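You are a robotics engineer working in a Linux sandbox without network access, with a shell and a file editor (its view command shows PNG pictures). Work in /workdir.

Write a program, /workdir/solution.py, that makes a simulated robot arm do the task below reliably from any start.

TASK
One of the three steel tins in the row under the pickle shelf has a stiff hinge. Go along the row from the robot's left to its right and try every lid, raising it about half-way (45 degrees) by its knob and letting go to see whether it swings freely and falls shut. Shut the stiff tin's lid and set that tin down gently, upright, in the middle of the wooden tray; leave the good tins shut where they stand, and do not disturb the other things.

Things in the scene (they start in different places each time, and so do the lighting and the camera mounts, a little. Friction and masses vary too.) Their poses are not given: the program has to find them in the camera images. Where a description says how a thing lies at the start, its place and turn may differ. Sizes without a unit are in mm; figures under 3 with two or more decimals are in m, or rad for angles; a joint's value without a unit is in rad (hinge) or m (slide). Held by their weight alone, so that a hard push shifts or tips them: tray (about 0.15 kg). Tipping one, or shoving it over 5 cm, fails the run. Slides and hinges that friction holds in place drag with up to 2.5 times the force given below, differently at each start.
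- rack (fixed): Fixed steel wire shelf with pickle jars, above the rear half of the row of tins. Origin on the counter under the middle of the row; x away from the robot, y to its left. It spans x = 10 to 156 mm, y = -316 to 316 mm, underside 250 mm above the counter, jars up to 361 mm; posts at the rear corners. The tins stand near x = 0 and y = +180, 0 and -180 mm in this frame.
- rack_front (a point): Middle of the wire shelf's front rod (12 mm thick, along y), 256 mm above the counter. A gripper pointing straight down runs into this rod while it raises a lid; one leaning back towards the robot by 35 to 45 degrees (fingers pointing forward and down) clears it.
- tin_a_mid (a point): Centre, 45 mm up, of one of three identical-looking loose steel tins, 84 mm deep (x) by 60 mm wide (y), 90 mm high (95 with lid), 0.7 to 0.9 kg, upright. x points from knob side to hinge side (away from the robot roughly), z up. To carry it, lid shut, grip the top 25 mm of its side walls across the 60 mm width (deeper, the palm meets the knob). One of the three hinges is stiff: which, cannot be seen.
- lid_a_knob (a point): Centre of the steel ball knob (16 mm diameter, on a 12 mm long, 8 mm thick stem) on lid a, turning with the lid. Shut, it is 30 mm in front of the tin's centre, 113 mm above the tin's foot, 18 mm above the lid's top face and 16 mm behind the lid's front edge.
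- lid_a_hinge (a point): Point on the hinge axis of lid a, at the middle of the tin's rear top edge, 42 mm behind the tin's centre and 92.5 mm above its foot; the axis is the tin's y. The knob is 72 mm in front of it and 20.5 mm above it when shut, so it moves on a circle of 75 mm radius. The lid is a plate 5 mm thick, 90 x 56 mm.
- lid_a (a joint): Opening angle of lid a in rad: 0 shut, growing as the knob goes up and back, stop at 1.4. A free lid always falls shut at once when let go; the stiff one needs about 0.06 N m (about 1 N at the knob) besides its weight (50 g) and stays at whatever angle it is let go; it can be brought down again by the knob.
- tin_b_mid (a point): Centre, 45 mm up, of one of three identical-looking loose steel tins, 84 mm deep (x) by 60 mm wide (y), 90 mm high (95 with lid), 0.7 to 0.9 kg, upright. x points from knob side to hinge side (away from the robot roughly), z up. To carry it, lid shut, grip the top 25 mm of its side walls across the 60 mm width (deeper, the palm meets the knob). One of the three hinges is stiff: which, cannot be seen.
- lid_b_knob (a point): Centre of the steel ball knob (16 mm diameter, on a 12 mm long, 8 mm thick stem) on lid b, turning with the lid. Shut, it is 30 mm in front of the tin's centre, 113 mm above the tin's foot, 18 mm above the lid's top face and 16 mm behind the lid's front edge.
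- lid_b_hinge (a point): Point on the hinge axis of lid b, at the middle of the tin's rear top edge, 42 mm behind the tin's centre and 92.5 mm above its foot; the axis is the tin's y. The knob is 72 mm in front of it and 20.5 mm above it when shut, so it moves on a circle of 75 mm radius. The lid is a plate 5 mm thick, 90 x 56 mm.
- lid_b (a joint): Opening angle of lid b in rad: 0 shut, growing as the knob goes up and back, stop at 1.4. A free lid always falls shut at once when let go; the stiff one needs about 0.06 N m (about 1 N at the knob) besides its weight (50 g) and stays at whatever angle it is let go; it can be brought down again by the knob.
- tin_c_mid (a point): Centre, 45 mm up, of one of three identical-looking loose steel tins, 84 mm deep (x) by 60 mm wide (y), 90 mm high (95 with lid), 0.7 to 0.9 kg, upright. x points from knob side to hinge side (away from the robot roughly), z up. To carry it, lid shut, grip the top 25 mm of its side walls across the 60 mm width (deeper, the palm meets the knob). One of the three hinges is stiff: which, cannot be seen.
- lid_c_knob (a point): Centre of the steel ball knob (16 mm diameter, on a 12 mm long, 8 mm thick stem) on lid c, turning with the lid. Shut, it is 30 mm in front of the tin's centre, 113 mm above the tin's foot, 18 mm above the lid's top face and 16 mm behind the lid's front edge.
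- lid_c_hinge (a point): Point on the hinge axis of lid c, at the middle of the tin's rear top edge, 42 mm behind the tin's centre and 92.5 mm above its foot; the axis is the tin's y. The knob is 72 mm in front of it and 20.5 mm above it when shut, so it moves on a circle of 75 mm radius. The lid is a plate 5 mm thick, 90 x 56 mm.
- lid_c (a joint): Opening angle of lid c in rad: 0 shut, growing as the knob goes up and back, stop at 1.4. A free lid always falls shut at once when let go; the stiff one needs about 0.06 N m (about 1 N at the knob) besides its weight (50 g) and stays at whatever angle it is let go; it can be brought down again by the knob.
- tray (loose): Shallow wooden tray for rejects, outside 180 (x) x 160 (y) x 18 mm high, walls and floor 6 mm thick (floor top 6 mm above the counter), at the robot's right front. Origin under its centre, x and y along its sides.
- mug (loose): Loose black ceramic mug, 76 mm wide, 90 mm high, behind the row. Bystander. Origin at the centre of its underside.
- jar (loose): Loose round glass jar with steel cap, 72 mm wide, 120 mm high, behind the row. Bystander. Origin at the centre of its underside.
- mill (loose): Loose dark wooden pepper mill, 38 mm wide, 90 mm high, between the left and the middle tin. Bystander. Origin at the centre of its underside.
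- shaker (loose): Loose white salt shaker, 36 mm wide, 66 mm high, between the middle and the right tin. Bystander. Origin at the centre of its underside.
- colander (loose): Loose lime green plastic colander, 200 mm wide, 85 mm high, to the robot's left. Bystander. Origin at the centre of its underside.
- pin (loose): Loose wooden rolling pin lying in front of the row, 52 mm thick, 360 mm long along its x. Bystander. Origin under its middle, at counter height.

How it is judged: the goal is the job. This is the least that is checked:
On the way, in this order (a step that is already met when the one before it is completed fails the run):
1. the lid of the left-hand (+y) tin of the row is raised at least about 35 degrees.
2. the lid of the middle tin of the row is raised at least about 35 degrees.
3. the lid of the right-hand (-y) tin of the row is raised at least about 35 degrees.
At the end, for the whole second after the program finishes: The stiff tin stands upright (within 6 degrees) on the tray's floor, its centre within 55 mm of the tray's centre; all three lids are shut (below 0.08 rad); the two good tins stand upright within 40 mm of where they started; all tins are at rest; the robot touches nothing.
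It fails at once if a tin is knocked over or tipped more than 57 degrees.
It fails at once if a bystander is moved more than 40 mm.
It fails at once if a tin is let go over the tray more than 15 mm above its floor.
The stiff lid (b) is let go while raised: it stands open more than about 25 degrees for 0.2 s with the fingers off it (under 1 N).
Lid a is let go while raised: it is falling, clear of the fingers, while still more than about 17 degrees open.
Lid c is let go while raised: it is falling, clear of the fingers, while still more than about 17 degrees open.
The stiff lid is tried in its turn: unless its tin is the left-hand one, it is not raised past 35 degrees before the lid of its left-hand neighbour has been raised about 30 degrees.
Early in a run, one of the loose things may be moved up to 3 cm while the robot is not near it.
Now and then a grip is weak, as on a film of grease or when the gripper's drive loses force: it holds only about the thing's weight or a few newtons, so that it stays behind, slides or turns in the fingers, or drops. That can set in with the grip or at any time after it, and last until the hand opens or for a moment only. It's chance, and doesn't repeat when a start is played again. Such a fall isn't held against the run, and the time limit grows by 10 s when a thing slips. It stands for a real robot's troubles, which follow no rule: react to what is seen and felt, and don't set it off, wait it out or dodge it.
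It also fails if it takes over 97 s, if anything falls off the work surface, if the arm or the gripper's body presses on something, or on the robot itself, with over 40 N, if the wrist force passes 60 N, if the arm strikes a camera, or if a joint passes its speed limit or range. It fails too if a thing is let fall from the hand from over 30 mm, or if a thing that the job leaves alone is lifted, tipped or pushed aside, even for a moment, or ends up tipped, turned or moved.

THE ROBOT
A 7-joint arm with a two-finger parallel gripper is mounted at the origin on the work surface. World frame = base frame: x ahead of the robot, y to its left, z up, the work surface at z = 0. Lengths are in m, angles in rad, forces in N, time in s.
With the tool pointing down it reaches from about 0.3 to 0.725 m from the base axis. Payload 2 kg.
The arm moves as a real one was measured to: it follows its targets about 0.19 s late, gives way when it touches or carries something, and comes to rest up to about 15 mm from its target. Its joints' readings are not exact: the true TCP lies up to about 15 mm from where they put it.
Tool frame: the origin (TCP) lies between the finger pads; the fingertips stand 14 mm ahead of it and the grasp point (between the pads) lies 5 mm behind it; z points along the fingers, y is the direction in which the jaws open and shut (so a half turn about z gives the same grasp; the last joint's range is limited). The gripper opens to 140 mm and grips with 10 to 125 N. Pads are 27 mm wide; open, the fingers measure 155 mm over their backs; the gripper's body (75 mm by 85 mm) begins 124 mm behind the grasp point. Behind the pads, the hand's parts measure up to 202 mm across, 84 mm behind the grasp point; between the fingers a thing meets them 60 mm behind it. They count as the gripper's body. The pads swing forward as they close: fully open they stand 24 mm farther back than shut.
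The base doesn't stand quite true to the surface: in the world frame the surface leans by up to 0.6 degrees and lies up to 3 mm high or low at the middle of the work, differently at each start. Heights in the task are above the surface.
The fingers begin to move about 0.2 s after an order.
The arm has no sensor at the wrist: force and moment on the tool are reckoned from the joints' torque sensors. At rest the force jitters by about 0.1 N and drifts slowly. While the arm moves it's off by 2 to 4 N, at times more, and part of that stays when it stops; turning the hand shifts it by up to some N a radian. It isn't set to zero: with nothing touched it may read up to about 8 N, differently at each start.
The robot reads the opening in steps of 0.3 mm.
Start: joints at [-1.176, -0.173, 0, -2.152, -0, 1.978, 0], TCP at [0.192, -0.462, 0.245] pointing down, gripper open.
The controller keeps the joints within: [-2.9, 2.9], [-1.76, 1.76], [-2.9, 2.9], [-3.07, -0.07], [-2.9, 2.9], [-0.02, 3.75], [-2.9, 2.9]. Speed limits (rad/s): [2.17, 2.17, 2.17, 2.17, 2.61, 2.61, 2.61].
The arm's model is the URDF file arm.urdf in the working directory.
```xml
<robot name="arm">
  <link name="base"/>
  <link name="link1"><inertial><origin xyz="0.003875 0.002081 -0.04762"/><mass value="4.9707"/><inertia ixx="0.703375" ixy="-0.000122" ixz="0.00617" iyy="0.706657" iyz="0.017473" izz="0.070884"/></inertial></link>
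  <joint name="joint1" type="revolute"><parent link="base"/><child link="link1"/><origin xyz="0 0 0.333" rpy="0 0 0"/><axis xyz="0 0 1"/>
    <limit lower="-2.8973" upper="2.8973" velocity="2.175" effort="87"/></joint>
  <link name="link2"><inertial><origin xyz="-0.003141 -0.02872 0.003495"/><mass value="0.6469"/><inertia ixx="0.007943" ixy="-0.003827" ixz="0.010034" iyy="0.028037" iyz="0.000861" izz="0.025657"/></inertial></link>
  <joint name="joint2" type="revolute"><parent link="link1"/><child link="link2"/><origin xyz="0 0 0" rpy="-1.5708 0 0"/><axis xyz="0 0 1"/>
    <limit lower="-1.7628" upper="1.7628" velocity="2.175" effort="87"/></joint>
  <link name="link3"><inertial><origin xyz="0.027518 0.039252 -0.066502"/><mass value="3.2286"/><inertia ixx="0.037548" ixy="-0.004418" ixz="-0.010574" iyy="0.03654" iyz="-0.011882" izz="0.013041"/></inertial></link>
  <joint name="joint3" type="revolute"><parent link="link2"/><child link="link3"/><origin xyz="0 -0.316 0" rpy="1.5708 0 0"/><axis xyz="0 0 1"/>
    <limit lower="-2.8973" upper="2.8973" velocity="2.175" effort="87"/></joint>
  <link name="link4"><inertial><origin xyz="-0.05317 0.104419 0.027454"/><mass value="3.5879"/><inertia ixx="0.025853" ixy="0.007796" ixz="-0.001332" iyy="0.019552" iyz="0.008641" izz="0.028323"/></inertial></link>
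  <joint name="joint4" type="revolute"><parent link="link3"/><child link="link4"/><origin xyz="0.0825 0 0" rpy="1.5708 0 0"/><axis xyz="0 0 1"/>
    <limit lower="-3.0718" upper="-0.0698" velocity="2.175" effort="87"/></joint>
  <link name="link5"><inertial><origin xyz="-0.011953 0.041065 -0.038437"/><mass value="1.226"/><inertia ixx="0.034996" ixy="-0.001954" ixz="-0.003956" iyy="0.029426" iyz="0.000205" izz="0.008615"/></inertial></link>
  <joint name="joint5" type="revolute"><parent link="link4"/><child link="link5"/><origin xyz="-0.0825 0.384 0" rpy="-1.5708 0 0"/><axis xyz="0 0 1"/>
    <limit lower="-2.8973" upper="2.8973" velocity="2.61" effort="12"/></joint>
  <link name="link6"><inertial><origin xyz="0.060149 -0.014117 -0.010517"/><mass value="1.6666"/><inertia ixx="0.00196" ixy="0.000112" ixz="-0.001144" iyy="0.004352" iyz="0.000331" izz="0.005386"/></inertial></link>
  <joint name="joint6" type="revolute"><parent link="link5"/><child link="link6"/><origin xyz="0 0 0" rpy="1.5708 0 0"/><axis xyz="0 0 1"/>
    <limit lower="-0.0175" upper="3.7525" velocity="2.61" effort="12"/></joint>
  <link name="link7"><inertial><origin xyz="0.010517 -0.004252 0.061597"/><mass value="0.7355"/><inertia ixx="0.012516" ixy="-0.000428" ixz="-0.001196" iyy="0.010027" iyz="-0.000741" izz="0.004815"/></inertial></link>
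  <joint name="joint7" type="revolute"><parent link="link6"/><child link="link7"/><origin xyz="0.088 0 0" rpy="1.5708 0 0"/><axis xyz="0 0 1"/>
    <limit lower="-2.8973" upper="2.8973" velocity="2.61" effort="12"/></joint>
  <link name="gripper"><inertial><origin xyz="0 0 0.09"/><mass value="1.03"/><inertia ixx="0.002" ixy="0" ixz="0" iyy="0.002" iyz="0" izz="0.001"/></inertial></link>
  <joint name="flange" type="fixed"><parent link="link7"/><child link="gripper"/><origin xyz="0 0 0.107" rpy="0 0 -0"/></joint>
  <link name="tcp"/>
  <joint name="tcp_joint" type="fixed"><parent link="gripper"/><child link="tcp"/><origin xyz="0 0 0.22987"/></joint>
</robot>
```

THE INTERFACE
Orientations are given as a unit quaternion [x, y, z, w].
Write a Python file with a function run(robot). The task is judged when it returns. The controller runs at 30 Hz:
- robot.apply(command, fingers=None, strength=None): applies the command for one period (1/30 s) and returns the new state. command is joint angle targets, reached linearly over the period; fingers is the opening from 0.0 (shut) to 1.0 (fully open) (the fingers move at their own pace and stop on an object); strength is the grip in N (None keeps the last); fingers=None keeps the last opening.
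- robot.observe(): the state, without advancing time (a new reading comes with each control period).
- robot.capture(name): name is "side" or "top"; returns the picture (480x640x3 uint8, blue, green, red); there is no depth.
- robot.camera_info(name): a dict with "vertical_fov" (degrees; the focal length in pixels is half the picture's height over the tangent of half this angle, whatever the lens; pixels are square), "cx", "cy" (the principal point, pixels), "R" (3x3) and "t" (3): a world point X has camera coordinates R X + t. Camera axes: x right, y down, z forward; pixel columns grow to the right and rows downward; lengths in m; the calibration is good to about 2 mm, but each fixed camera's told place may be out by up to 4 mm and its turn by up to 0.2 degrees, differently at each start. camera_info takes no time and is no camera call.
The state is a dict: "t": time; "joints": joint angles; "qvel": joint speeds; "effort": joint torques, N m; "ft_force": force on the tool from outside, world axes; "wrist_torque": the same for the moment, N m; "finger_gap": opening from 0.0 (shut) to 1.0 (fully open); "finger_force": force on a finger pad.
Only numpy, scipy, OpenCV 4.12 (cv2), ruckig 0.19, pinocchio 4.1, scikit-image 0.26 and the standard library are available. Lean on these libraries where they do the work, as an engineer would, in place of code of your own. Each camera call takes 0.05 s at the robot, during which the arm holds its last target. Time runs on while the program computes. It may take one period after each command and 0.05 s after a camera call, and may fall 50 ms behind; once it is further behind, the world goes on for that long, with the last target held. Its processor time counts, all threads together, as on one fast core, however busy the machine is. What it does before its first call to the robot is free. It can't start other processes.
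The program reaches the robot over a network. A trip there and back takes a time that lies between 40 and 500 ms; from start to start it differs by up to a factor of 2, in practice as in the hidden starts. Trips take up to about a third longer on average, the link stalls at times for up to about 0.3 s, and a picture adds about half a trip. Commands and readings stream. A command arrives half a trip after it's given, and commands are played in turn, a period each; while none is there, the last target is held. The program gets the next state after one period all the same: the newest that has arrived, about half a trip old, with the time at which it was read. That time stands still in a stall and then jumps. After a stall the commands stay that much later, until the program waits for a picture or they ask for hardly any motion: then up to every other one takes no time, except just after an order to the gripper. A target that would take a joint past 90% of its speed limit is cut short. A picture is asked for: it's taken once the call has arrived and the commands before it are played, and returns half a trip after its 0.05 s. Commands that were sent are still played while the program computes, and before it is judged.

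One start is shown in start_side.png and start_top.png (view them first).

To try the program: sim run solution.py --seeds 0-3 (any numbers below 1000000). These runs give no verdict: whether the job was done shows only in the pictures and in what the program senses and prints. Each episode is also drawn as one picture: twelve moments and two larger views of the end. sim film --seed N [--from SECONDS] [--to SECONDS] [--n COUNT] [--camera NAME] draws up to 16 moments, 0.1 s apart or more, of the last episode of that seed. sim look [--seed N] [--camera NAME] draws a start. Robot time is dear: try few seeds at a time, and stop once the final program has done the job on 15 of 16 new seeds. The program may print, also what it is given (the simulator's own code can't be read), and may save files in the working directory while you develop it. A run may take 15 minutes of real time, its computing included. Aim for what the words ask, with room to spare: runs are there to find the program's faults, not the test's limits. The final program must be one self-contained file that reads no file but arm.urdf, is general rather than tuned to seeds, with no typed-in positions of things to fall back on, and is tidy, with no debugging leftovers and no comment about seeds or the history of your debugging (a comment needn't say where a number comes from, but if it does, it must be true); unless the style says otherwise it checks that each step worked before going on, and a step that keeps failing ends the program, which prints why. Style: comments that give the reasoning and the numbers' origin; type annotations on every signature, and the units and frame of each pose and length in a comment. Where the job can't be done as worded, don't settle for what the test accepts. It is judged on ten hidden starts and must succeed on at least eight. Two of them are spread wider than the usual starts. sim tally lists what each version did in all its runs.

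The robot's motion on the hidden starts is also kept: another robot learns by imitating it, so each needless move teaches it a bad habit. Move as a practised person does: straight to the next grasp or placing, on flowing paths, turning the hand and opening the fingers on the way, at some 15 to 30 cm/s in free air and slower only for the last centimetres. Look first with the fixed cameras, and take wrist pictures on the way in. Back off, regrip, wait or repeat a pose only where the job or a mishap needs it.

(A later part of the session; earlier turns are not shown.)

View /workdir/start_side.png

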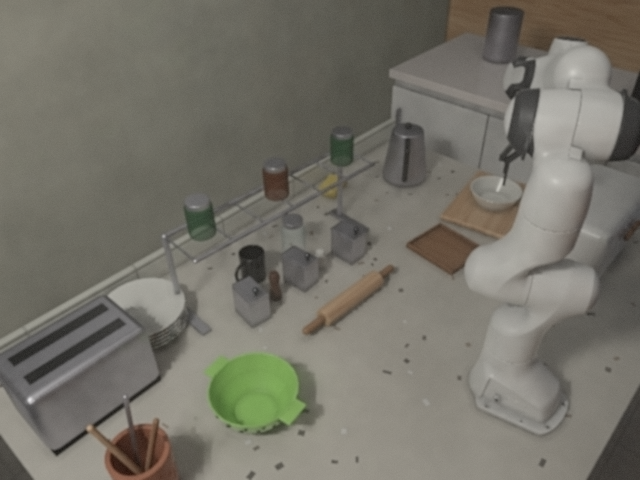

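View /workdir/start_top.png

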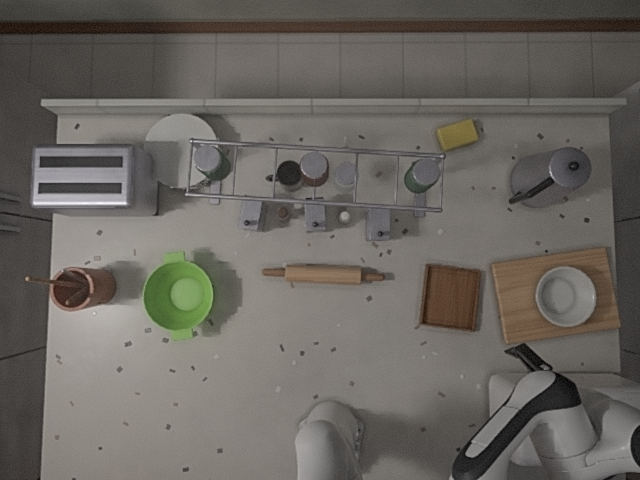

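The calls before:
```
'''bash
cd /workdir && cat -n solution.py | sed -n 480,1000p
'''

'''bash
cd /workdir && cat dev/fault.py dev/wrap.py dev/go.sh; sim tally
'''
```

```text
   480	        self.state: dict[str, Any] = robot.observe()
   481	        self.joints = np.array(self.state["joints"])  # rad, wanted
   482	        self.sliding = np.zeros(7)  # -1 to 1: the way each joint last moved
   483	        self.trim = np.zeros(3)  # N, learnt on the way: what the model leaves out
   484	        self.load = 0.0  # N, the weight in the hand
   485	        self.borne = 0.0  # N, as much of it as is allowed for so far
   486	        # The TCP's wanted places (m) over the last half second, the link's longest delay.
   487	        self.trail: deque[Array] = deque([self.aim.translation] * 16, maxlen=16)
   488	        self.opening, self.strength = FULL_GAP, 10.0  # m and N, ordered
   489	
   490	    @property
   491	    def tool(self) -> pin.SE3:
   492	        """The tool's pose as read."""
   493	        return self.kinematics.pose(np.asarray(self.state["joints"]))
   494	
   495	    @property
   496	    def aim(self) -> pin.SE3:
   497	        """The tool's pose as wanted."""
   498	        return self.kinematics.pose(self.joints)
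   499	
   500	    @property
   501	    def gap(self) -> float:
   502	        """The opening (m) as read."""
   503	        return self.state["finger_gap"] * FULL_GAP
   504	
   505	    def look(self, camera: str) -> View:
   506	        """Take a picture, once the commands sent so far are played."""
   507	        picture = self.robot.capture(camera)
   508	        self.state = self.robot.observe()
   509	        return View(picture, self.robot.camera_info(camera))
   510	
   511	    def stray(self) -> Array:
   512	        """The way (m) from the TCP to its recent path; unlike a timed error, it ignores delay."""
   513	        trail = np.array(self.trail)[:-2]
   514	        legs, ways = np.diff(trail, axis=0), trail[:-1] - self.tool.translation
   515	        ways += legs * np.clip(-(ways * legs).sum(axis=1) / ((legs ** 2).sum(axis=1) + 1e-12), 0, 1)[:, None]
   516	        return ways[np.linalg.norm(ways, axis=1).argmin()]
   517	
   518	    def step(self, joints: Array, speed: Array, acceleration: Array, free: bool) -> None:
   519	        """Send one period of a move (rad, rad/s, rad/s^2); `free` if the hand touches nothing."""
   520	        model = self.kinematics
   521	        inertia = pin.crba(model.model, model.data, joints) + np.diag(ROTOR_INERTIA)
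   522	        tool, flange = model.jacobian(joints, FLANGE)
   523	        tcp = model.jacobian(joints, np.zeros(3))[1][:3]
   524	        stiffness = np.diag(JOINT_STIFFNESS) + flange.T * FLANGE_STIFFNESS @ flange
   525	        damping = np.diag(JOINT_DAMPING) + flange.T * FLANGE_DAMPING @ flange
   526	        # Friction changes sides within a milliradian of travel, spread over a few periods.
   527	        travel = (speed + 2 * DT * acceleration) * DT
   528	        self.sliding = np.clip(self.sliding + np.clip(travel / 0.0005, -0.6, 0.6), -1, 1)
   529	        self.trail.append(tool.translation)
   530	        if free:
   531	            # 2/s is stable with a 0.3 s delay. Only slow motion tells the error at rest.
   532	            pace = np.linalg.norm(self.trail[-5] - self.trail[-6]) / DT
   533	            gain = 2.0 * np.exp(-(pace / 0.12) ** 2)
   534	            pull = np.linalg.solve(tcp @ np.linalg.solve(stiffness, tcp.T), self.stray().clip(-4 * MM, 4 * MM))
   535	            self.trim = np.clip(self.trim + gain * DT * pull, -3, 3)
   536	        self.borne += np.clip(self.load - self.borne, -2.0, 1.5)  # a tin's weight takes 0.2 s
   537	        torque = (FRICTION * self.sliding + BIAS + damping @ speed + inertia @ acceleration
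   538	                  + tcp.T @ (self.trim + self.borne * UP))
   539	        self.joints = joints
   540	        command = joints + np.linalg.solve(stiffness, torque)
   541	        self.state = self.robot.apply(command, self.opening / FULL_GAP, self.strength)
   542	
   543	    def follow(self, plan: Array, free: bool, until: Test) -> bool:
   544	        """Play joints (rad), a row each period. True if `until` cut that short."""
   545	        speeds = np.gradient(np.pad(plan, ((1, 1), (0, 0)), "edge"), DT, axis=0)
   546	        accelerations = np.gradient(speeds, DT, axis=0)
   547	        for joints, speed, acceleration in zip(plan[1:], speeds[2:-1], accelerations[2:-1]):
   548	            self.step(joints, speed, acceleration, free)
   549	            if until():
   550	                return True
   551	        return False
   552	
   553	    def hold(self, seconds: float, until: Test = never) -> bool:
   554	        """Stand still for `seconds` at most. True if `until` came about."""
   555	        return self.follow(np.tile(self.joints, (round(seconds / DT) + 1, 1)), False, until)
   556	
   557	    def move(self, spot: Array, path: Array, rotation: Array, style: Style, *, lift: float = 0.0,
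   558	             creep: float = 0.0, free: bool = True, until: Test = never) -> bool:
   559	        """Lead `spot` (m, tool) along `path` (m), slowly for the first `lift` and last `creep` (m).
   560	
   561	        True if `until` cut the move short.
   562	        """
   563	        joints = self.kinematics.plan(self.joints, spot, path, rotation, style)
   564	        length = joints.x[-1]
   565	        speed = min(style.speed, JOINT_SPEED / np.abs(joints(joints.x, 1)).max())
   566	        legs = [(lift, LIFT_SPEED)] if lift else []
   567	        if length - creep > lift + 5 * MM:  # 5 mm is room enough to gather creeping speed
   568	            legs.append((length - creep, speed))
   569	        if creep or not legs:
   570	            legs.append((length, CREEP_SPEED))
   571	        return self.follow(joints(timing(legs)), free, until)
   572	
   573	    def relax(self) -> None:
   574	        """Stop pushing: want the joints where they are."""
   575	        self.joints = np.array(self.state["joints"])
   576	        self.sliding = np.zeros(7)
   577	        self.trail.extend([self.aim.translation] * len(self.trail))
   578	
   579	    def landing(self, spot: Array) -> Test:
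   580	        """A test, to be asked each period, that the sinking `spot` (m, tool) has met something.
   581	
   582	        It must have stopped and the upward force risen: a stalled link stops the arm
   583	        too, and the force reading wanders by 2 N with nothing touched.
   584	        """
   585	        history: list[tuple[float, float, float]] = []  # s, m up, N up
   586	
   587	        def landed() -> bool:
   588	            now, height, force = self.state["t"], self.tool.act(spot)[2], self.state["ft_force"][2]
   589	            history.append((now, height, force))
   590	            heights = [past for time, past, _ in history if time < now - 0.09]
   591	            forces = [past for time, _, past in history if time < now - 0.2][-8:]
   592	            return bool(forces and heights[-1] - height < 0.8 * MM and force - np.median(forces) > 2.0
   593	                        and height - self.aim.act(spot)[2] > 4 * MM)
   594	
   595	        return landed
   596	
   597	
   598	# --------------------------------------------------------------------- the job
   599	
   600	TRIES = 3
   601	KNOB_GAP = 40 * MM  # m: 12 mm spare each side of the knob, and both pads still over the lid
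   602	TIN_GAP = 78 * MM  # m: 9 mm spare each side, and clear of the mill and the shaker
   603	KNOB_GRIP, TIN_GRIP = 10.0, 70.0  # N: light enough for the ball to turn; eight times a tin's weight
   604	# Leans (rad). The raised lid needs the most to pass the shelf's rod; a hand down at the
   605	# tin's walls needs the least. The steps between them are those the forearm makes anyway.
   606	LOOK_LEAN, PINCH_LEAN, RAISED_LEAN, CARRY_LEAN = 36 * DEG, 33 * DEG, 39 * DEG, 29 * DEG
   607	HALF_WAY = 45 * DEG
   608	# Places for the pads' corner (m, tin frame). From the first, the top camera sees both
   609	# knob and fingers. At the second, on the lid, the knob lies in the middle of the pads.
   610	LOOKOUT = np.array([-70 * MM, 0, LID_TOP + 42 * MM])
   611	TOUCHDOWN = np.array([KNOB[0] - 3 * MM, 0, LID_TOP])
   612	WALL_GRASP = np.array([0, 0, 78 * MM])  # m, tin frame: over the centre, amid the top 25 mm
   613	CARRY_HEIGHT = 105 * MM  # m under the tin: clears the pin, the colander and the mill
   614	TRAY_LOOKOUT = 45 * MM  # m under the tin, over the tray's floor
   615	
   616	
   617	class Job:
   618	    """The task, step by step, in the world frame."""
   619	
   620	    def __init__(self, robot: Any) -> None:
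   621	        self.arm = Arm(robot)
   622	        self.offset = np.zeros(3)  # m, from the arm frame to the world, near the hand
   623	        self.doubt = 18 * MM  # m, in the offset's height: the readings' 15 and the counter's 3
   624	        self.knob_spot = np.zeros(3)  # m, tool frame: where the knob sits in the pads
   625	        self.among_things = False  # whether the fingers stand astride a knob
   626	        top, side = self.arm.look("top"), self.arm.look("side")
   627	        self.row = find_row(top)
   628	        self.shut_mouths = [mouth(side, tin) for tin in self.row]
   629	        tray = find_tray(top)
   630	        if tray is None:
   631	            raise Failure("there is no tray in the top picture")
   632	        self.tray = tray
   633	
   634	    def run(self) -> None:
   635	        """Try each lid in turn, then take the stiff tin to the tray."""
   636	        stiff = {}  # place in the row: the offset found there
   637	        for index in range(len(self.row)):
   638	            if self.try_lid(index):
   639	                stiff[index] = self.offset
   640	        if len(stiff) != 1:
   641	            raise Failure(f"{len(stiff)} lids stayed up, where one should have")
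   642	        self.reject(*stiff.popitem())
   643	
   644	    def here(self, spot: Array) -> Array:
   645	        """Where (m, world) the spot (m, tool) is wanted now."""
   646	        return self.arm.aim.act(spot) + self.offset
   647	
   648	    def felt(self, spot: Array) -> Array:
   649	        """Where (m, world) the spot (m, tool) is by the readings."""
   650	        return self.arm.tool.act(spot) + self.offset
   651	
   652	    def route(self, spot: Array, *corners: Array) -> Array:
   653	        """A rounded path (m, arm frame) for the spot (m, tool) by way of corners (m, world)."""
   654	        return curve([self.here(spot), *corners]) - self.offset
   655	
   656	    def grip(self, strength: float, width: float) -> bool:
   657	        """Close with `strength` (N). True if something `width` (m) wide is held firmly."""
   658	        arm = self.arm
   659	        for _ in range(TRIES):
   660	            arm.opening, arm.strength = 0.0, strength
   661	            arm.hold(1.0, lambda: arm.gap < width - MM)  # the pads give, so a grip reads 2 mm narrow
   662	            arm.hold(3 * DT)
   663	            arm.relax()
   664	            if abs(arm.gap - width) > 6 * MM:
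   665	                return False
   666	            if arm.state["finger_force"] > 0.6 * strength:
   667	                return True
   668	            self.release(width + 14 * MM)  # it is there but the grip is feeble: take it afresh
   669	        return False
   670	
   671	    def release(self, gap: float) -> None:
   672	        """Open to `gap` (m), first taking the strain off so that nothing springs."""
   673	        arm = self.arm
   674	        arm.relax()
   675	        arm.opening = gap
   676	        arm.hold(2 * DT)
   677	        if not arm.hold(2.0, lambda: arm.gap > gap - 4 * MM):
   678	            raise Failure("the fingers do not open")
   679	
   680	    def face(self, tin: Thing, gap: float) -> tuple[Thing, View]:
   681	        """Go to the lookout before a tin, opening to `gap` (m), and find both tin and fingers."""
   682	        arm = self.arm
   683	        arm.opening = gap
   684	        for attempt in range(TRIES):
   685	            here, back = self.here(PAD_CORNER), -arm.aim.rotation[:, 2]
   686	            way_out = [here + 35 * MM * back, here + 70 * MM * back] if self.among_things else []
   687	            self.among_things = False
   688	            # If the tin was moved, the fingers may hide its knob: stand further off.
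   689	            lookout = tin.point(LOOKOUT - [attempt * 25 * MM, 0, 0])
   690	            arm.move(PAD_CORNER, self.route(PAD_CORNER, *way_out, lookout),
   691	                     hand_rotation(tin.yaw, LOOK_LEAN), TRANSIT)
   692	            arm.hold(DT)
   693	            view = arm.look("top")
   694	            seen = find_tin(view, tin)
   695	            shift = find_hand(view, pin.SE3(arm.tool.rotation, self.felt(np.zeros(3))), arm.gap)
   696	            if seen is not None and shift is not None:
   697	                self.offset = self.offset + shift
   698	                self.tray = find_tray(view, self.tray) or self.tray  # it too may have been moved
   699	                return seen, view
   700	        raise Failure("the top camera cannot see both the tin and the fingers")
   701	
   702	    def touch_lid(self, tin: Thing, view: View) -> bool:
   703	        """Bring the fingertips down on the lid, astride the knob, and learn their height.
   704	
   705	        The last stretch follows the camera's line of sight. The picture leaves the hand's
   706	        place uncertain only along that line, so the tips land right whatever their height.
   707	        """
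   708	        arm = self.arm
   709	        target = tin.point(TOUCHDOWN)
   710	        up = view.sight_line(target)
   711	        beyond = self.doubt + 10 * MM  # m past the lid: enough stretch to feel it
   712	        path = self.route(PAD_CORNER, tin.point(LOOKOUT + [12 * MM, 0, 0]), target + 32 * MM * up,
   713	                          target + 16 * MM * up, target - beyond * up)
   714	        landed = arm.landing(PAD_CORNER)
   715	        self.among_things = True
   716	        touched = arm.move(PAD_CORNER, path, hand_rotation(tin.yaw, PINCH_LEAN), APPROACH,
   717	                           creep=self.doubt + beyond, until=lambda: landed() or arm.state["finger_force"] > 0.5)
   718	        arm.relax()
   719	        error = target[2] - self.felt(PAD_CORNER)[2]
   720	        if not touched or abs(error) > self.doubt + 4 * MM:  # that was not the lid
   721	            self.doubt = 20 * MM
   722	            return False
   723	        self.offset = self.offset + error * up
   724	        self.doubt = 10 * MM  # as much as it changes from tin to tin
   725	        return True
   726	
   727	    def pinch_knob(self, tin: Thing) -> bool:
   728	        """With the fingertips on the lid, ease off it while closing on the knob."""
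   729	        arm = self.arm
   730	        arm.opening, arm.strength = 0.0, KNOB_GRIP
   731	        arm.move(PAD_CORNER, self.route(PAD_CORNER, tin.point(TOUCHDOWN + 2.5 * MM * UP)),
   732	                 arm.aim.rotation, APPROACH, free=False)
   733	        held = self.grip(KNOB_GRIP, KNOB_WIDTH)
   734	        self.knob_spot = arm.tool.actInv(knob_at(tin) - self.offset)
   735	        return held
   736	
   737	    def lid_angle(self, tin: Thing) -> float:
   738	        """The lid's angle (rad) by the height of the pinched knob, which a sliding tin leaves true."""
   739	        height = self.felt(self.knob_spot)[2] - tin.point(HINGE)[2]  # m over the hinge
   740	        sines = np.array([height, (KNOB - HINGE)[2]]) / KNOB_RADIUS
   741	        now, shut = np.arcsin(sines.clip(-1, 1))
   742	        return float(now - shut)
   743	
   744	    def dragged(self, tin: Thing) -> Thing:
   745	        """The tin where its pinched knob now puts it: a stiff hinge drags it a few millimetres."""
   746	        shift = self.felt(self.knob_spot) - knob_at(tin, self.lid_angle(tin))
   747	        return Thing(tin.foot + shift * [1, 1, 0], tin.yaw)
   748	
   749	    def arc(self, tin: Thing, angle: float) -> Array:
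   750	        """The knob's way (m, world) from where the pads are to the lid's `angle` (rad)."""
   751	        path = np.array([knob_at(tin, between) for between in np.linspace(self.lid_angle(tin), angle, 24)])
   752	        return path + (self.here(self.knob_spot) - path[0]) * np.linspace(1, 0, len(path))[:, None]
   753	
   754	    def raise_lid(self, tin: Thing) -> bool:
   755	        """Raise the pinched knob until the lid is half-way up. False if it slipped out.
   756	
   757	        A stiff hinge holds the soft arm back by a centimetre, so the path runs on past
   758	        half-way and the readings end the move. It runs on upwards rather than round, and
   759	        keeps just outside the circle, as a push towards the hinge would slide the tin.
   760	        """
   761	        arm = self.arm
   762	        path = self.arc(tin, HALF_WAY)
   763	        outwards = (path - tin.point(HINGE)) / KNOB_RADIUS
   764	        path += 1.5 * MM * outwards * np.linspace(0, 1, len(path))[:, None]
   765	        path = np.vstack([path, path[-1] + turn(tin.yaw) @ [12 * MM, 0, 19 * MM]])
   766	        arm.move(self.knob_spot, path - self.offset, hand_rotation(tin.yaw, RAISED_LEAN), SWING,
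   767	                 creep=27 * MM, free=False,
   768	                 until=lambda: self.lid_angle(tin) > HALF_WAY - 2 * DEG or arm.gap < KNOB_WIDTH / 2)
   769	        arm.hold(2 * DT)
   770	        return arm.gap > KNOB_WIDTH / 2 and self.lid_angle(tin) > HALF_WAY - 4 * DEG
   771	
   772	    def shut_lid(self, tin: Thing, slack: float = 5 * DEG) -> None:
   773	        """Swing down until the lid seats, within `slack` (rad) of where it should.
   774	
   775	        It is led by the knob if that is held, and else pushed by the fingertips.
   776	        """
   777	        arm = self.arm
   778	        landed = arm.landing(self.knob_spot)
   779	        self.among_things = True
   780	        # Aiming 14 degrees (18 mm) beyond the slack gives twice the push of the stiffest hinge.
   781	        beyond = slack + 14 * DEG
   782	        arm.move(self.knob_spot, self.arc(tin, -beyond) - self.offset, hand_rotation(tin.yaw, PINCH_LEAN),
   783	                 SWING, creep=(beyond - 2 * DEG) * KNOB_RADIUS, free=False,
   784	                 until=lambda: landed() and self.lid_angle(tin) < 4 * DEG)
   785	        arm.hold(DT)
   786	        arm.relax()
   787	        if self.lid_angle(tin) > slack:
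   788	            raise Failure("a lid does not shut")
   789	
   790	    def try_lid(self, index: int) -> bool:
   791	        """Raise a lid, let go and leave it shut. True if it stayed up."""
   792	        arm, tin, on_lid = self.arm, self.row[index], False
   793	        for _ in range(TRIES + 1):
   794	            if not on_lid:
   795	                tin, view = self.face(tin, KNOB_GAP)
   796	                self.row[index] = tin
   797	                if not self.touch_lid(tin, view):
   798	                    continue
   799	            on_lid = self.pinch_knob(tin)
   800	            if not on_lid:
   801	                self.release(KNOB_GAP)
   802	                continue
   803	            if self.raise_lid(tin):
   804	                raised = mouth(arm.look("side"), tin)
   805	                self.release(KNOB_GAP)
   806	                arm.hold(0.1)  # a free lid needs little more than this to fall
   807	                share = fallen(self.shut_mouths[index], raised, mouth(arm.look("side"), tin))
   808	                # Unless it has plainly fallen, feel for the knob: a lid left up would be struck.
   809	                if share < 0.55 and self.grip(KNOB_GRIP, KNOB_WIDTH):
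   810	                    tin = self.dragged(tin)
   811	                    self.shut_lid(tin)
   812	                    self.row[index] = self.dragged(tin)
   813	                    self.release(TIN_GAP if index == len(self.row) - 1 else KNOB_GAP)
   814	                    return True
   815	                if share > 0.35:
   816	                    self.among_things = False
   817	                    return False
   818	            # The knob has slipped and the lid may stand ajar: sweep it shut and start again.
   819	            self.release(KNOB_GAP)
   820	            self.shut_lid(tin)
   821	        raise Failure(f"lid {index + 1} from the left could not be raised and let go")
   822	
   823	    def grasp_tin(self, tin: Thing) -> bool:
   824	        """Slide the open fingers down the tin's side walls and grip."""
   825	        arm = self.arm
   826	        spot = GRASP_POINT - [0, 0, pad_setback(TIN_WIDTH)]
   827	        target, rotation = tin.point(WALL_GRASP), hand_rotation(tin.yaw, CARRY_LEAN)
   828	        line_up = [] if self.among_things else [target - 65 * MM * rotation[:, 2]]
   829	        self.among_things = True
   830	        if arm.move(spot, self.route(spot, *line_up, target), rotation, APPROACH, creep=5 * MM,
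   831	                    until=lambda: arm.state["finger_force"] > 3.0):  # a pad has met something
   832	            return False
   833	        return self.grip(TIN_GRIP, TIN_WIDTH)
   834	
   835	    def carry_corners(self, tin: Thing, others: list[Thing]) -> list[Array]:
   836	        """The way (m, world) for the tin's foot: up, out from under the shelf, along, down."""
   837	        left, right = self.row[0].foot, self.row[-1].foot
   838	        along = (right - left) / np.linalg.norm(right - left)
   839	        inwards = np.cross(UP, along)
   840	        # The lane is set by the knobs to be passed, the only things too tall to go over:
   841	        # 85 mm is a knob's radius, the tin's half diagonal and 25 mm to spare.
   842	        passed = [other for other in others if (other.foot - tin.foot) @ along > 0]
   843	        lane = min([knob_at(other) @ inwards - 85 * MM for other in passed] + [left @ inwards - 90 * MM])
   844	        out, beside = (max(0.0, place @ inwards - lane) * inwards for place in (tin.foot, self.tray.foot))
   845	        high = CARRY_HEIGHT * UP
   846	        corners = [tin.foot + high - 0.1 * out]
   847	        if out.any():
   848	            corners.append(tin.foot + high - out + 30 * MM * along)
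   849	        if np.linalg.norm(beside) > 10 * MM:  # the tray lies beyond the lane: come at it from the front
   850	            corners.append(self.tray.foot + high - beside)
   851	        return [*corners, self.tray.foot + high, self.tray.foot + TRAY_LOOKOUT * UP]
   852	
   853	    def carry(self, tin: Thing, others: list[Thing]) -> tuple[Thing, bool]:
   854	        """Take the gripped tin to the tray and let go of it there, or set it down if it slips.
   855	
   856	        Returns where it should now stand, and whether it got there held by its walls.
   857	        """
   858	        arm = self.arm
   859	        foot = arm.tool.actInv(tin.foot - self.offset)  # m, tool frame
   860	        upright, gap, trim = arm.tool.rotation, arm.gap, arm.trim
   861	        yaw = tin.yaw + (self.tray.yaw - tin.yaw + 45 * DEG) % (90 * DEG) - 45 * DEG  # square to the tray
   862	        rotation = turn(yaw - tin.yaw) @ upright
   863	
   864	        def off_walls() -> bool:
   865	            """The lid, the next thing that the pads could hold, is 4 mm narrower than the tin."""
   866	            return arm.gap < gap - 2.5 * MM
   867	
   868	        def left_behind() -> bool:
   869	            """At lift-off, the hand runs a centimetre ahead for want of half the tin's weight."""
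   870	            lifting = np.linalg.norm(self.felt(foot) - tin.foot) < 45 * MM
   871	            return bool(lifting and arm.tool.translation[2] - arm.trail[-4][2] > 10 * MM)
   872	
   873	        arm.load = TIN_WEIGHT
   874	        if arm.move(foot, self.route(foot, *self.carry_corners(tin, others)), rotation, CARRY,
   875	                    lift=25 * MM, until=lambda: off_walls() or left_behind()):
   876	            arm.hold(0.25)  # to come to a stop, and see if the fingers close on nothing
   877	            floor = self.felt(foot) * [1, 1, 0]
   878	        else:
   879	            # The wrist has swung round, so the readings' error has changed: sight the tin itself.
   880	            arm.hold(DT)
   881	            seen = find_carried_tin(arm.look("top"), Thing(self.felt(foot), yaw))
   882	            if seen is not None:
   883	                self.offset = self.offset + seen.foot - self.felt(foot)
   884	            floor = self.tray.foot
   885	        if arm.gap > KNOB_WIDTH / 2:
   886	            self.set_down(foot, floor, arm.aim.rotation)
   887	        intact = not off_walls()
   888	        turned = arm.tool.rotation @ upright.T
   889	        arm.load, arm.trim = 0.0, trim
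   890	        self.release(TIN_GAP + 8 * MM)
   891	        return Thing(floor, tin.yaw + np.arctan2(turned[1, 0], turned[0, 0])), intact
   892	
   893	    def set_down(self, foot: Array, floor: Array, rotation: Array) -> None:
   894	        """Lower the tin's `foot` (m, tool) until it is felt to land at about `floor` (m, world)."""
   895	        arm = self.arm
   896	        landed = arm.landing(foot)
   897	        above = floor + 0.5 * max(self.here(foot)[2] - floor[2], 0.0) * UP
   898	        # 30 mm past the floor covers the doubt in height and the stretch needed to feel it.
   899	        if not arm.move(foot, self.route(foot, above, floor - 30 * MM * UP), rotation, LOWER, creep=46 * MM,
   900	                        until=lambda: landed() or arm.gap < KNOB_WIDTH / 2):
   901	            raise Failure("the tin was lowered but never felt to land")
   902	
   903	    def withdraw(self, tin: Thing) -> View:
   904	        """Draw the open hand back off a tin, out of the top camera's way, and look."""
   905	        arm = self.arm
   906	        here, back = self.here(PAD_CORNER), -arm.aim.rotation[:, 2]
   907	        rise = max(tin.foot[2] + LOOKOUT[2] + 10 * MM - here[2], 30 * MM)  # m
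   908	        clear = here + rise / back[2] * back
   909	        arm.move(PAD_CORNER, self.route(PAD_CORNER, clear, clear + 30 * MM * back * [1, 1, 0] / back[2]),
   910	                 arm.aim.rotation, APPROACH)
   911	        self.among_things = False
   912	        return arm.look("top")
   913	
   914	    def sweep_lid(self, tin: Thing) -> None:
   915	        """Push a lid shut from above, in case the pads plucked it open as they slid off."""
   916	        arm = self.arm
   917	        arm.opening = KNOB_GAP
   918	        over_edge = tin.point(np.array([-50, 0, 210]) * MM)  # clears the lid's edge at any angle
   919	        arm.move(self.knob_spot, self.route(self.knob_spot, over_edge, knob_at(tin, 50 * DEG)),
   920	                 hand_rotation(tin.yaw, RAISED_LEAN), TRANSIT)
   921	        self.shut_lid(tin, slack=15 * DEG)  # the tin may stand on the tray's rim
   922	
   923	    def reject(self, index: int, offset: Array) -> None:
   924	        """Set the tin in the tray's middle; `offset` (m) is the one found at its lid."""
   925	        tin, others = self.row[index], self.row[:index] + self.row[index + 1:]
   926	        self.offset = offset
   927	        at_hand = index == len(self.row) - 1  # the open fingers are still at its knob
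   928	        for _ in range(TRIES + 1):
   929	            if not at_hand:
   930	                tin = self.face(tin, TIN_GAP)[0]
   931	            at_hand = False
   932	            if not self.grasp_tin(tin):
   933	                self.release(TIN_GAP)
   934	                continue
   935	            expected, intact = self.carry(tin, others)
   936	            view = self.withdraw(expected)
   937	            if intact:
   938	                seen = find_tin(view, expected)
   939	            elif np.linalg.norm(expected.foot - tin.foot) < 20 * MM:
   940	                seen = tin  # it stayed behind; if its lid is ajar, the knob would misplace it
   941	            else:
   942	                seen = find_tin(view, expected, reach=90 * MM, span=60)
   943	                seen = seen and self.face(seen, KNOB_GAP)[0]
   944	            if seen is None:
   945	                raise Failure("the tin that was carried is not seen upright")
   946	            tin = seen
   947	            centred = np.linalg.norm((tin.foot - self.tray.foot)[:2]) < 30 * MM
   948	            if not intact:
   949	                self.sweep_lid(tin)
   950	                if centred:
   951	                    self.withdraw(tin)
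   952	            if centred:
   953	                return
   954	        raise Failure("the stiff tin could not be carried to the tray")
   955	
   956	
   957	def run(robot: Any) -> None:
   958	    """Do the job, or print why it had to stop."""
   959	    try:
   960	        Job(robot).run()
   961	    except Failure as failure:
   962	        print(f"Stopped: {failure}.")
   963	    else:
   964	        print("The stiff tin is shut and stands in the tray.")
```

```text

def _faults(KNOBS, CARRIES):
    F = dict(on=None, raises=0, carries=0, job=None)
    step = Arm.step
    def faulty(a, *args):
        f = F['on']
        if f and not f.get('go') and f['start'](): f['go'] = a.state['t']; f['gap'] = a.state['finger_gap']; print('  fault starts', a.state['t'])
        if f and f.get('go') and a.opening == 0:
            keep = a.strength
            loose = not f.get('over') and not f['stop'](a.state['t'] - f['go'])
            f['over'] = not loose
            a.opening, a.strength = (f['width'] if loose else 0.0), 10.0
            step(a, *args); a.opening, a.strength = 0.0, keep
            if loose: f['last'] = a.state['t']
            if a.state['t'] < f.get('last', 0) + 0.4: a.state = dict(a.state, finger_gap=min(a.state['finger_gap'], f['gap']))
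        else:
            if f and f.get('go'): F['on'] = None
            step(a, *args)
    Arm.step = faulty
    rl, ca = Job.raise_lid, Job.carry
    def raise_lid(j, t):
        F['raises'] += 1
        if F['raises'] in KNOBS: F['on'] = dict(start=lambda: j.lid_angle(t) > 2 * DEG, stop=lambda s: s > 0.5, width=0.02)
        return rl(j, t)
    def carry(j, t, o):
        F['carries'] += 1; mode = CARRIES.get(F['carries']); a = j.arm; z0 = a.tool.translation.copy()
        if mode == 'stay':
            F['on'] = dict(start=lambda: True, stop=lambda s: s > 0.35 and a.tool.translation[2] > z0[2] + 0.02 or s > 1.6, width=0.062); a.hold(0.3)
        if mode == 'pluck':
            F['on'] = dict(start=lambda: True, stop=lambda s: a.tool.translation[2] > z0[2] + 0.022, width=0.062); a.hold(0.3)
            w = globals()['TIN_WEIGHT']; globals()['TIN_WEIGHT'] = 0.0; r = ca(j, t, o); globals()['TIN_WEIGHT'] = w; return r
        if isinstance(mode, float):
            F['on'] = dict(start=lambda: np.linalg.norm((a.tool.translation - j.tray.foot)[:2]) < mode, stop=lambda s: s > 0.2, width=0.063)
        return ca(j, t, o)
    Job.raise_lid, Job.carry = raise_lid, carry

_run = run
def run(robot):
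    import pickle, hashlib, traceback
    np.set_printoptions(precision=1, suppress=True, linewidth=200)
    log, pics, ev = [], [], []
    H = {}
    G = globals()
    init = Arm.__init__
    def spy(self, r):
        H['arm'] = self; init(self, r)
    Arm.__init__ = spy
    def say(*a): print('%5.1f' % H['arm'].state['t'], *a)
    def after(owner, name, fn):
        old = G[name] if owner is None else getattr(owner, name)
        def new(*a, **k):
            r = old(*a, **k); fn(r, *a, **k); return r
        if owner is None: G[name] = new
        else: setattr(owner, name, new)
    after(None, 'find_hand', lambda r, *a: say('hand', None if r is None else r[:2] * 1e3))
    after(None, 'find_tin', lambda r, v, e, *a, **k: say('tin', None if r is None else ((r.foot - e.foot)[:2] * 1e3, round((r.yaw - e.yaw) / DEG, 1))))
    after(None, 'find_carried_tin', lambda r, v, e: say('carried', None if r is None else (r.foot - e.foot)[:2] * 1e3))
    after(None, 'fallen', lambda r, a, b, c: say('fallen %.2f  ab %.3f bc %.3f ac %.3f' % (r, abs(a - b).mean(), abs(b - c).mean(), abs(a - c).mean())))
    after(Job, 'touch_lid', lambda r, j, t, v: say('touch', r, j.offset * 1e3, (j.felt(PAD_CORNER) - t.point(TOUCHDOWN)) * 1e3))
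    after(Job, 'pinch_knob', lambda r, j, t: say('pinch', r, j.knob_spot * 1e3, '%.1f %.1f' % (j.arm.gap * 1e3, j.arm.state['finger_force'])))
    def rl(r, j, t): say('raise', r, '%.1f' % (j.lid_angle(t) / DEG), (j.dragged(t).foot - t.foot)[:2] * 1e3); ev.append(('raise', len(pics), t.foot, t.yaw, j.lid_angle(t)))
    after(Job, 'raise_lid', rl)
    after(Job, 'shut_lid', lambda r, j, t, **k: say('shut %.1f' % (j.lid_angle(t) / DEG)))
    after(Job, 'grasp_tin', lambda r, j, t: say('grasp', r, '%.1f %.1f' % (j.arm.gap * 1e3, j.arm.state['finger_force'])))
    after(Job, 'carry', lambda r, j, t, o: say('carry', r[1], (r[0].foot - j.tray.foot) * 1e3, j.offset * 1e3))
    ji = Job.__init__
    def spyj(self, r):
        H['job'] = self; ji(self, r); H['row'] = list(self.row); H['tray'] = self.tray
        say('row', [(t.foot[:2] * 1e3).round().tolist() + [round(t.yaw / DEG)] for t in self.row], 'tray', self.tray.foot[:2] * 1e3, round(self.tray.yaw / DEG))
    Job.__init__ = spyj
    class P:
        def observe(s): return robot.observe()
        def camera_info(s, n): return robot.camera_info(n)
        def capture(s, n):
            im = robot.capture(n); pics.append((n, im, robot.observe(), len(log))); return im
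        def apply(s, c, f=None, st=None):
            r = robot.apply(c, f, st); a = H['arm']
            log.append(dict(cmd=np.array(c), ref=a.joints.copy(), f=f, trim=a.trim.copy(), load=a.load, **r)); return r
    try: _run(P())
    except Exception: print(traceback.format_exc())
    prev = None
    for l in log:
        held = l['f'] == 0 and l['finger_gap'] > 0.05
        if prev and held and prev['f'] == 0 and prev['finger_force'] > 9 and l['finger_force'] < 0.7 * prev['finger_force']: print('FORCE DROP', l['t'], prev['finger_force'], l['finger_force'])
        prev = l
    name = 'data/run_%s.pkl' % hashlib.md5(pics[0][1].tobytes()).hexdigest()[:6]
    pickle.dump(dict(log=log, pics=pics, ev=ev, top=robot.camera_info('top'), side=robot.camera_info('side')), open(name, 'wb'))
    print(name)
#!/bin/bash
cd /workdir; cat ${2:-solution.py} dev/wrap.py > dev/logged.py; sim run dev/logged.py --seeds $1 | tee /tmp/last.txt
python - <<'P'
import re,os
for m in re.finditer(r'seed (\d+):.*?(data/run_\w+.pkl)',open('/tmp/last.txt').read(),re.S): os.rename(m[2],'data/r%s.pkl'%m[1])
P
version 1, dev/grab.py: 18 runs, on seeds 0-17; peak wrist force 0 N, highest fall 0 mm, largest shift of a thing to be left alone 0 mm
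version 2, dev/e1.py: 1 runs, on seeds 0; peak wrist force 2 N, highest fall 0 mm, largest shift of a thing to be left alone 0 mm
version 3, dev/logged.py: 1 runs, on seeds 0; peak wrist force 9 N, highest fall 1 mm, largest shift of a thing to be left alone 2 mm
version 4, dev/logged.py: 3 runs, on seeds 1-3; peak wrist force 10 N, highest fall 0 mm, largest shift of a thing to be left alone 7 mm
version 5, dev/logged.py: 1 runs, on seeds 2; peak wrist force 8 N, highest fall 0 mm, largest shift of a thing to be left alone 5 mm
version 6, dev/logged.py: 6 runs, on seeds 4-9; peak wrist force 10 N, highest fall 0 mm, largest shift of a thing to be left alone 5 mm
version 7, dev/logged.py: 4 runs, on seeds 71,79,97,103; peak wrist force 10 N, highest fall 0 mm, largest shift of a thing to be left alone 4 mm
version 8, dev/logged.py: 1 runs, on seeds 7; peak wrist force 9 N, highest fall 0 mm, largest shift of a thing to be left alone 3 mm
The program as it stands hasn't run.
```

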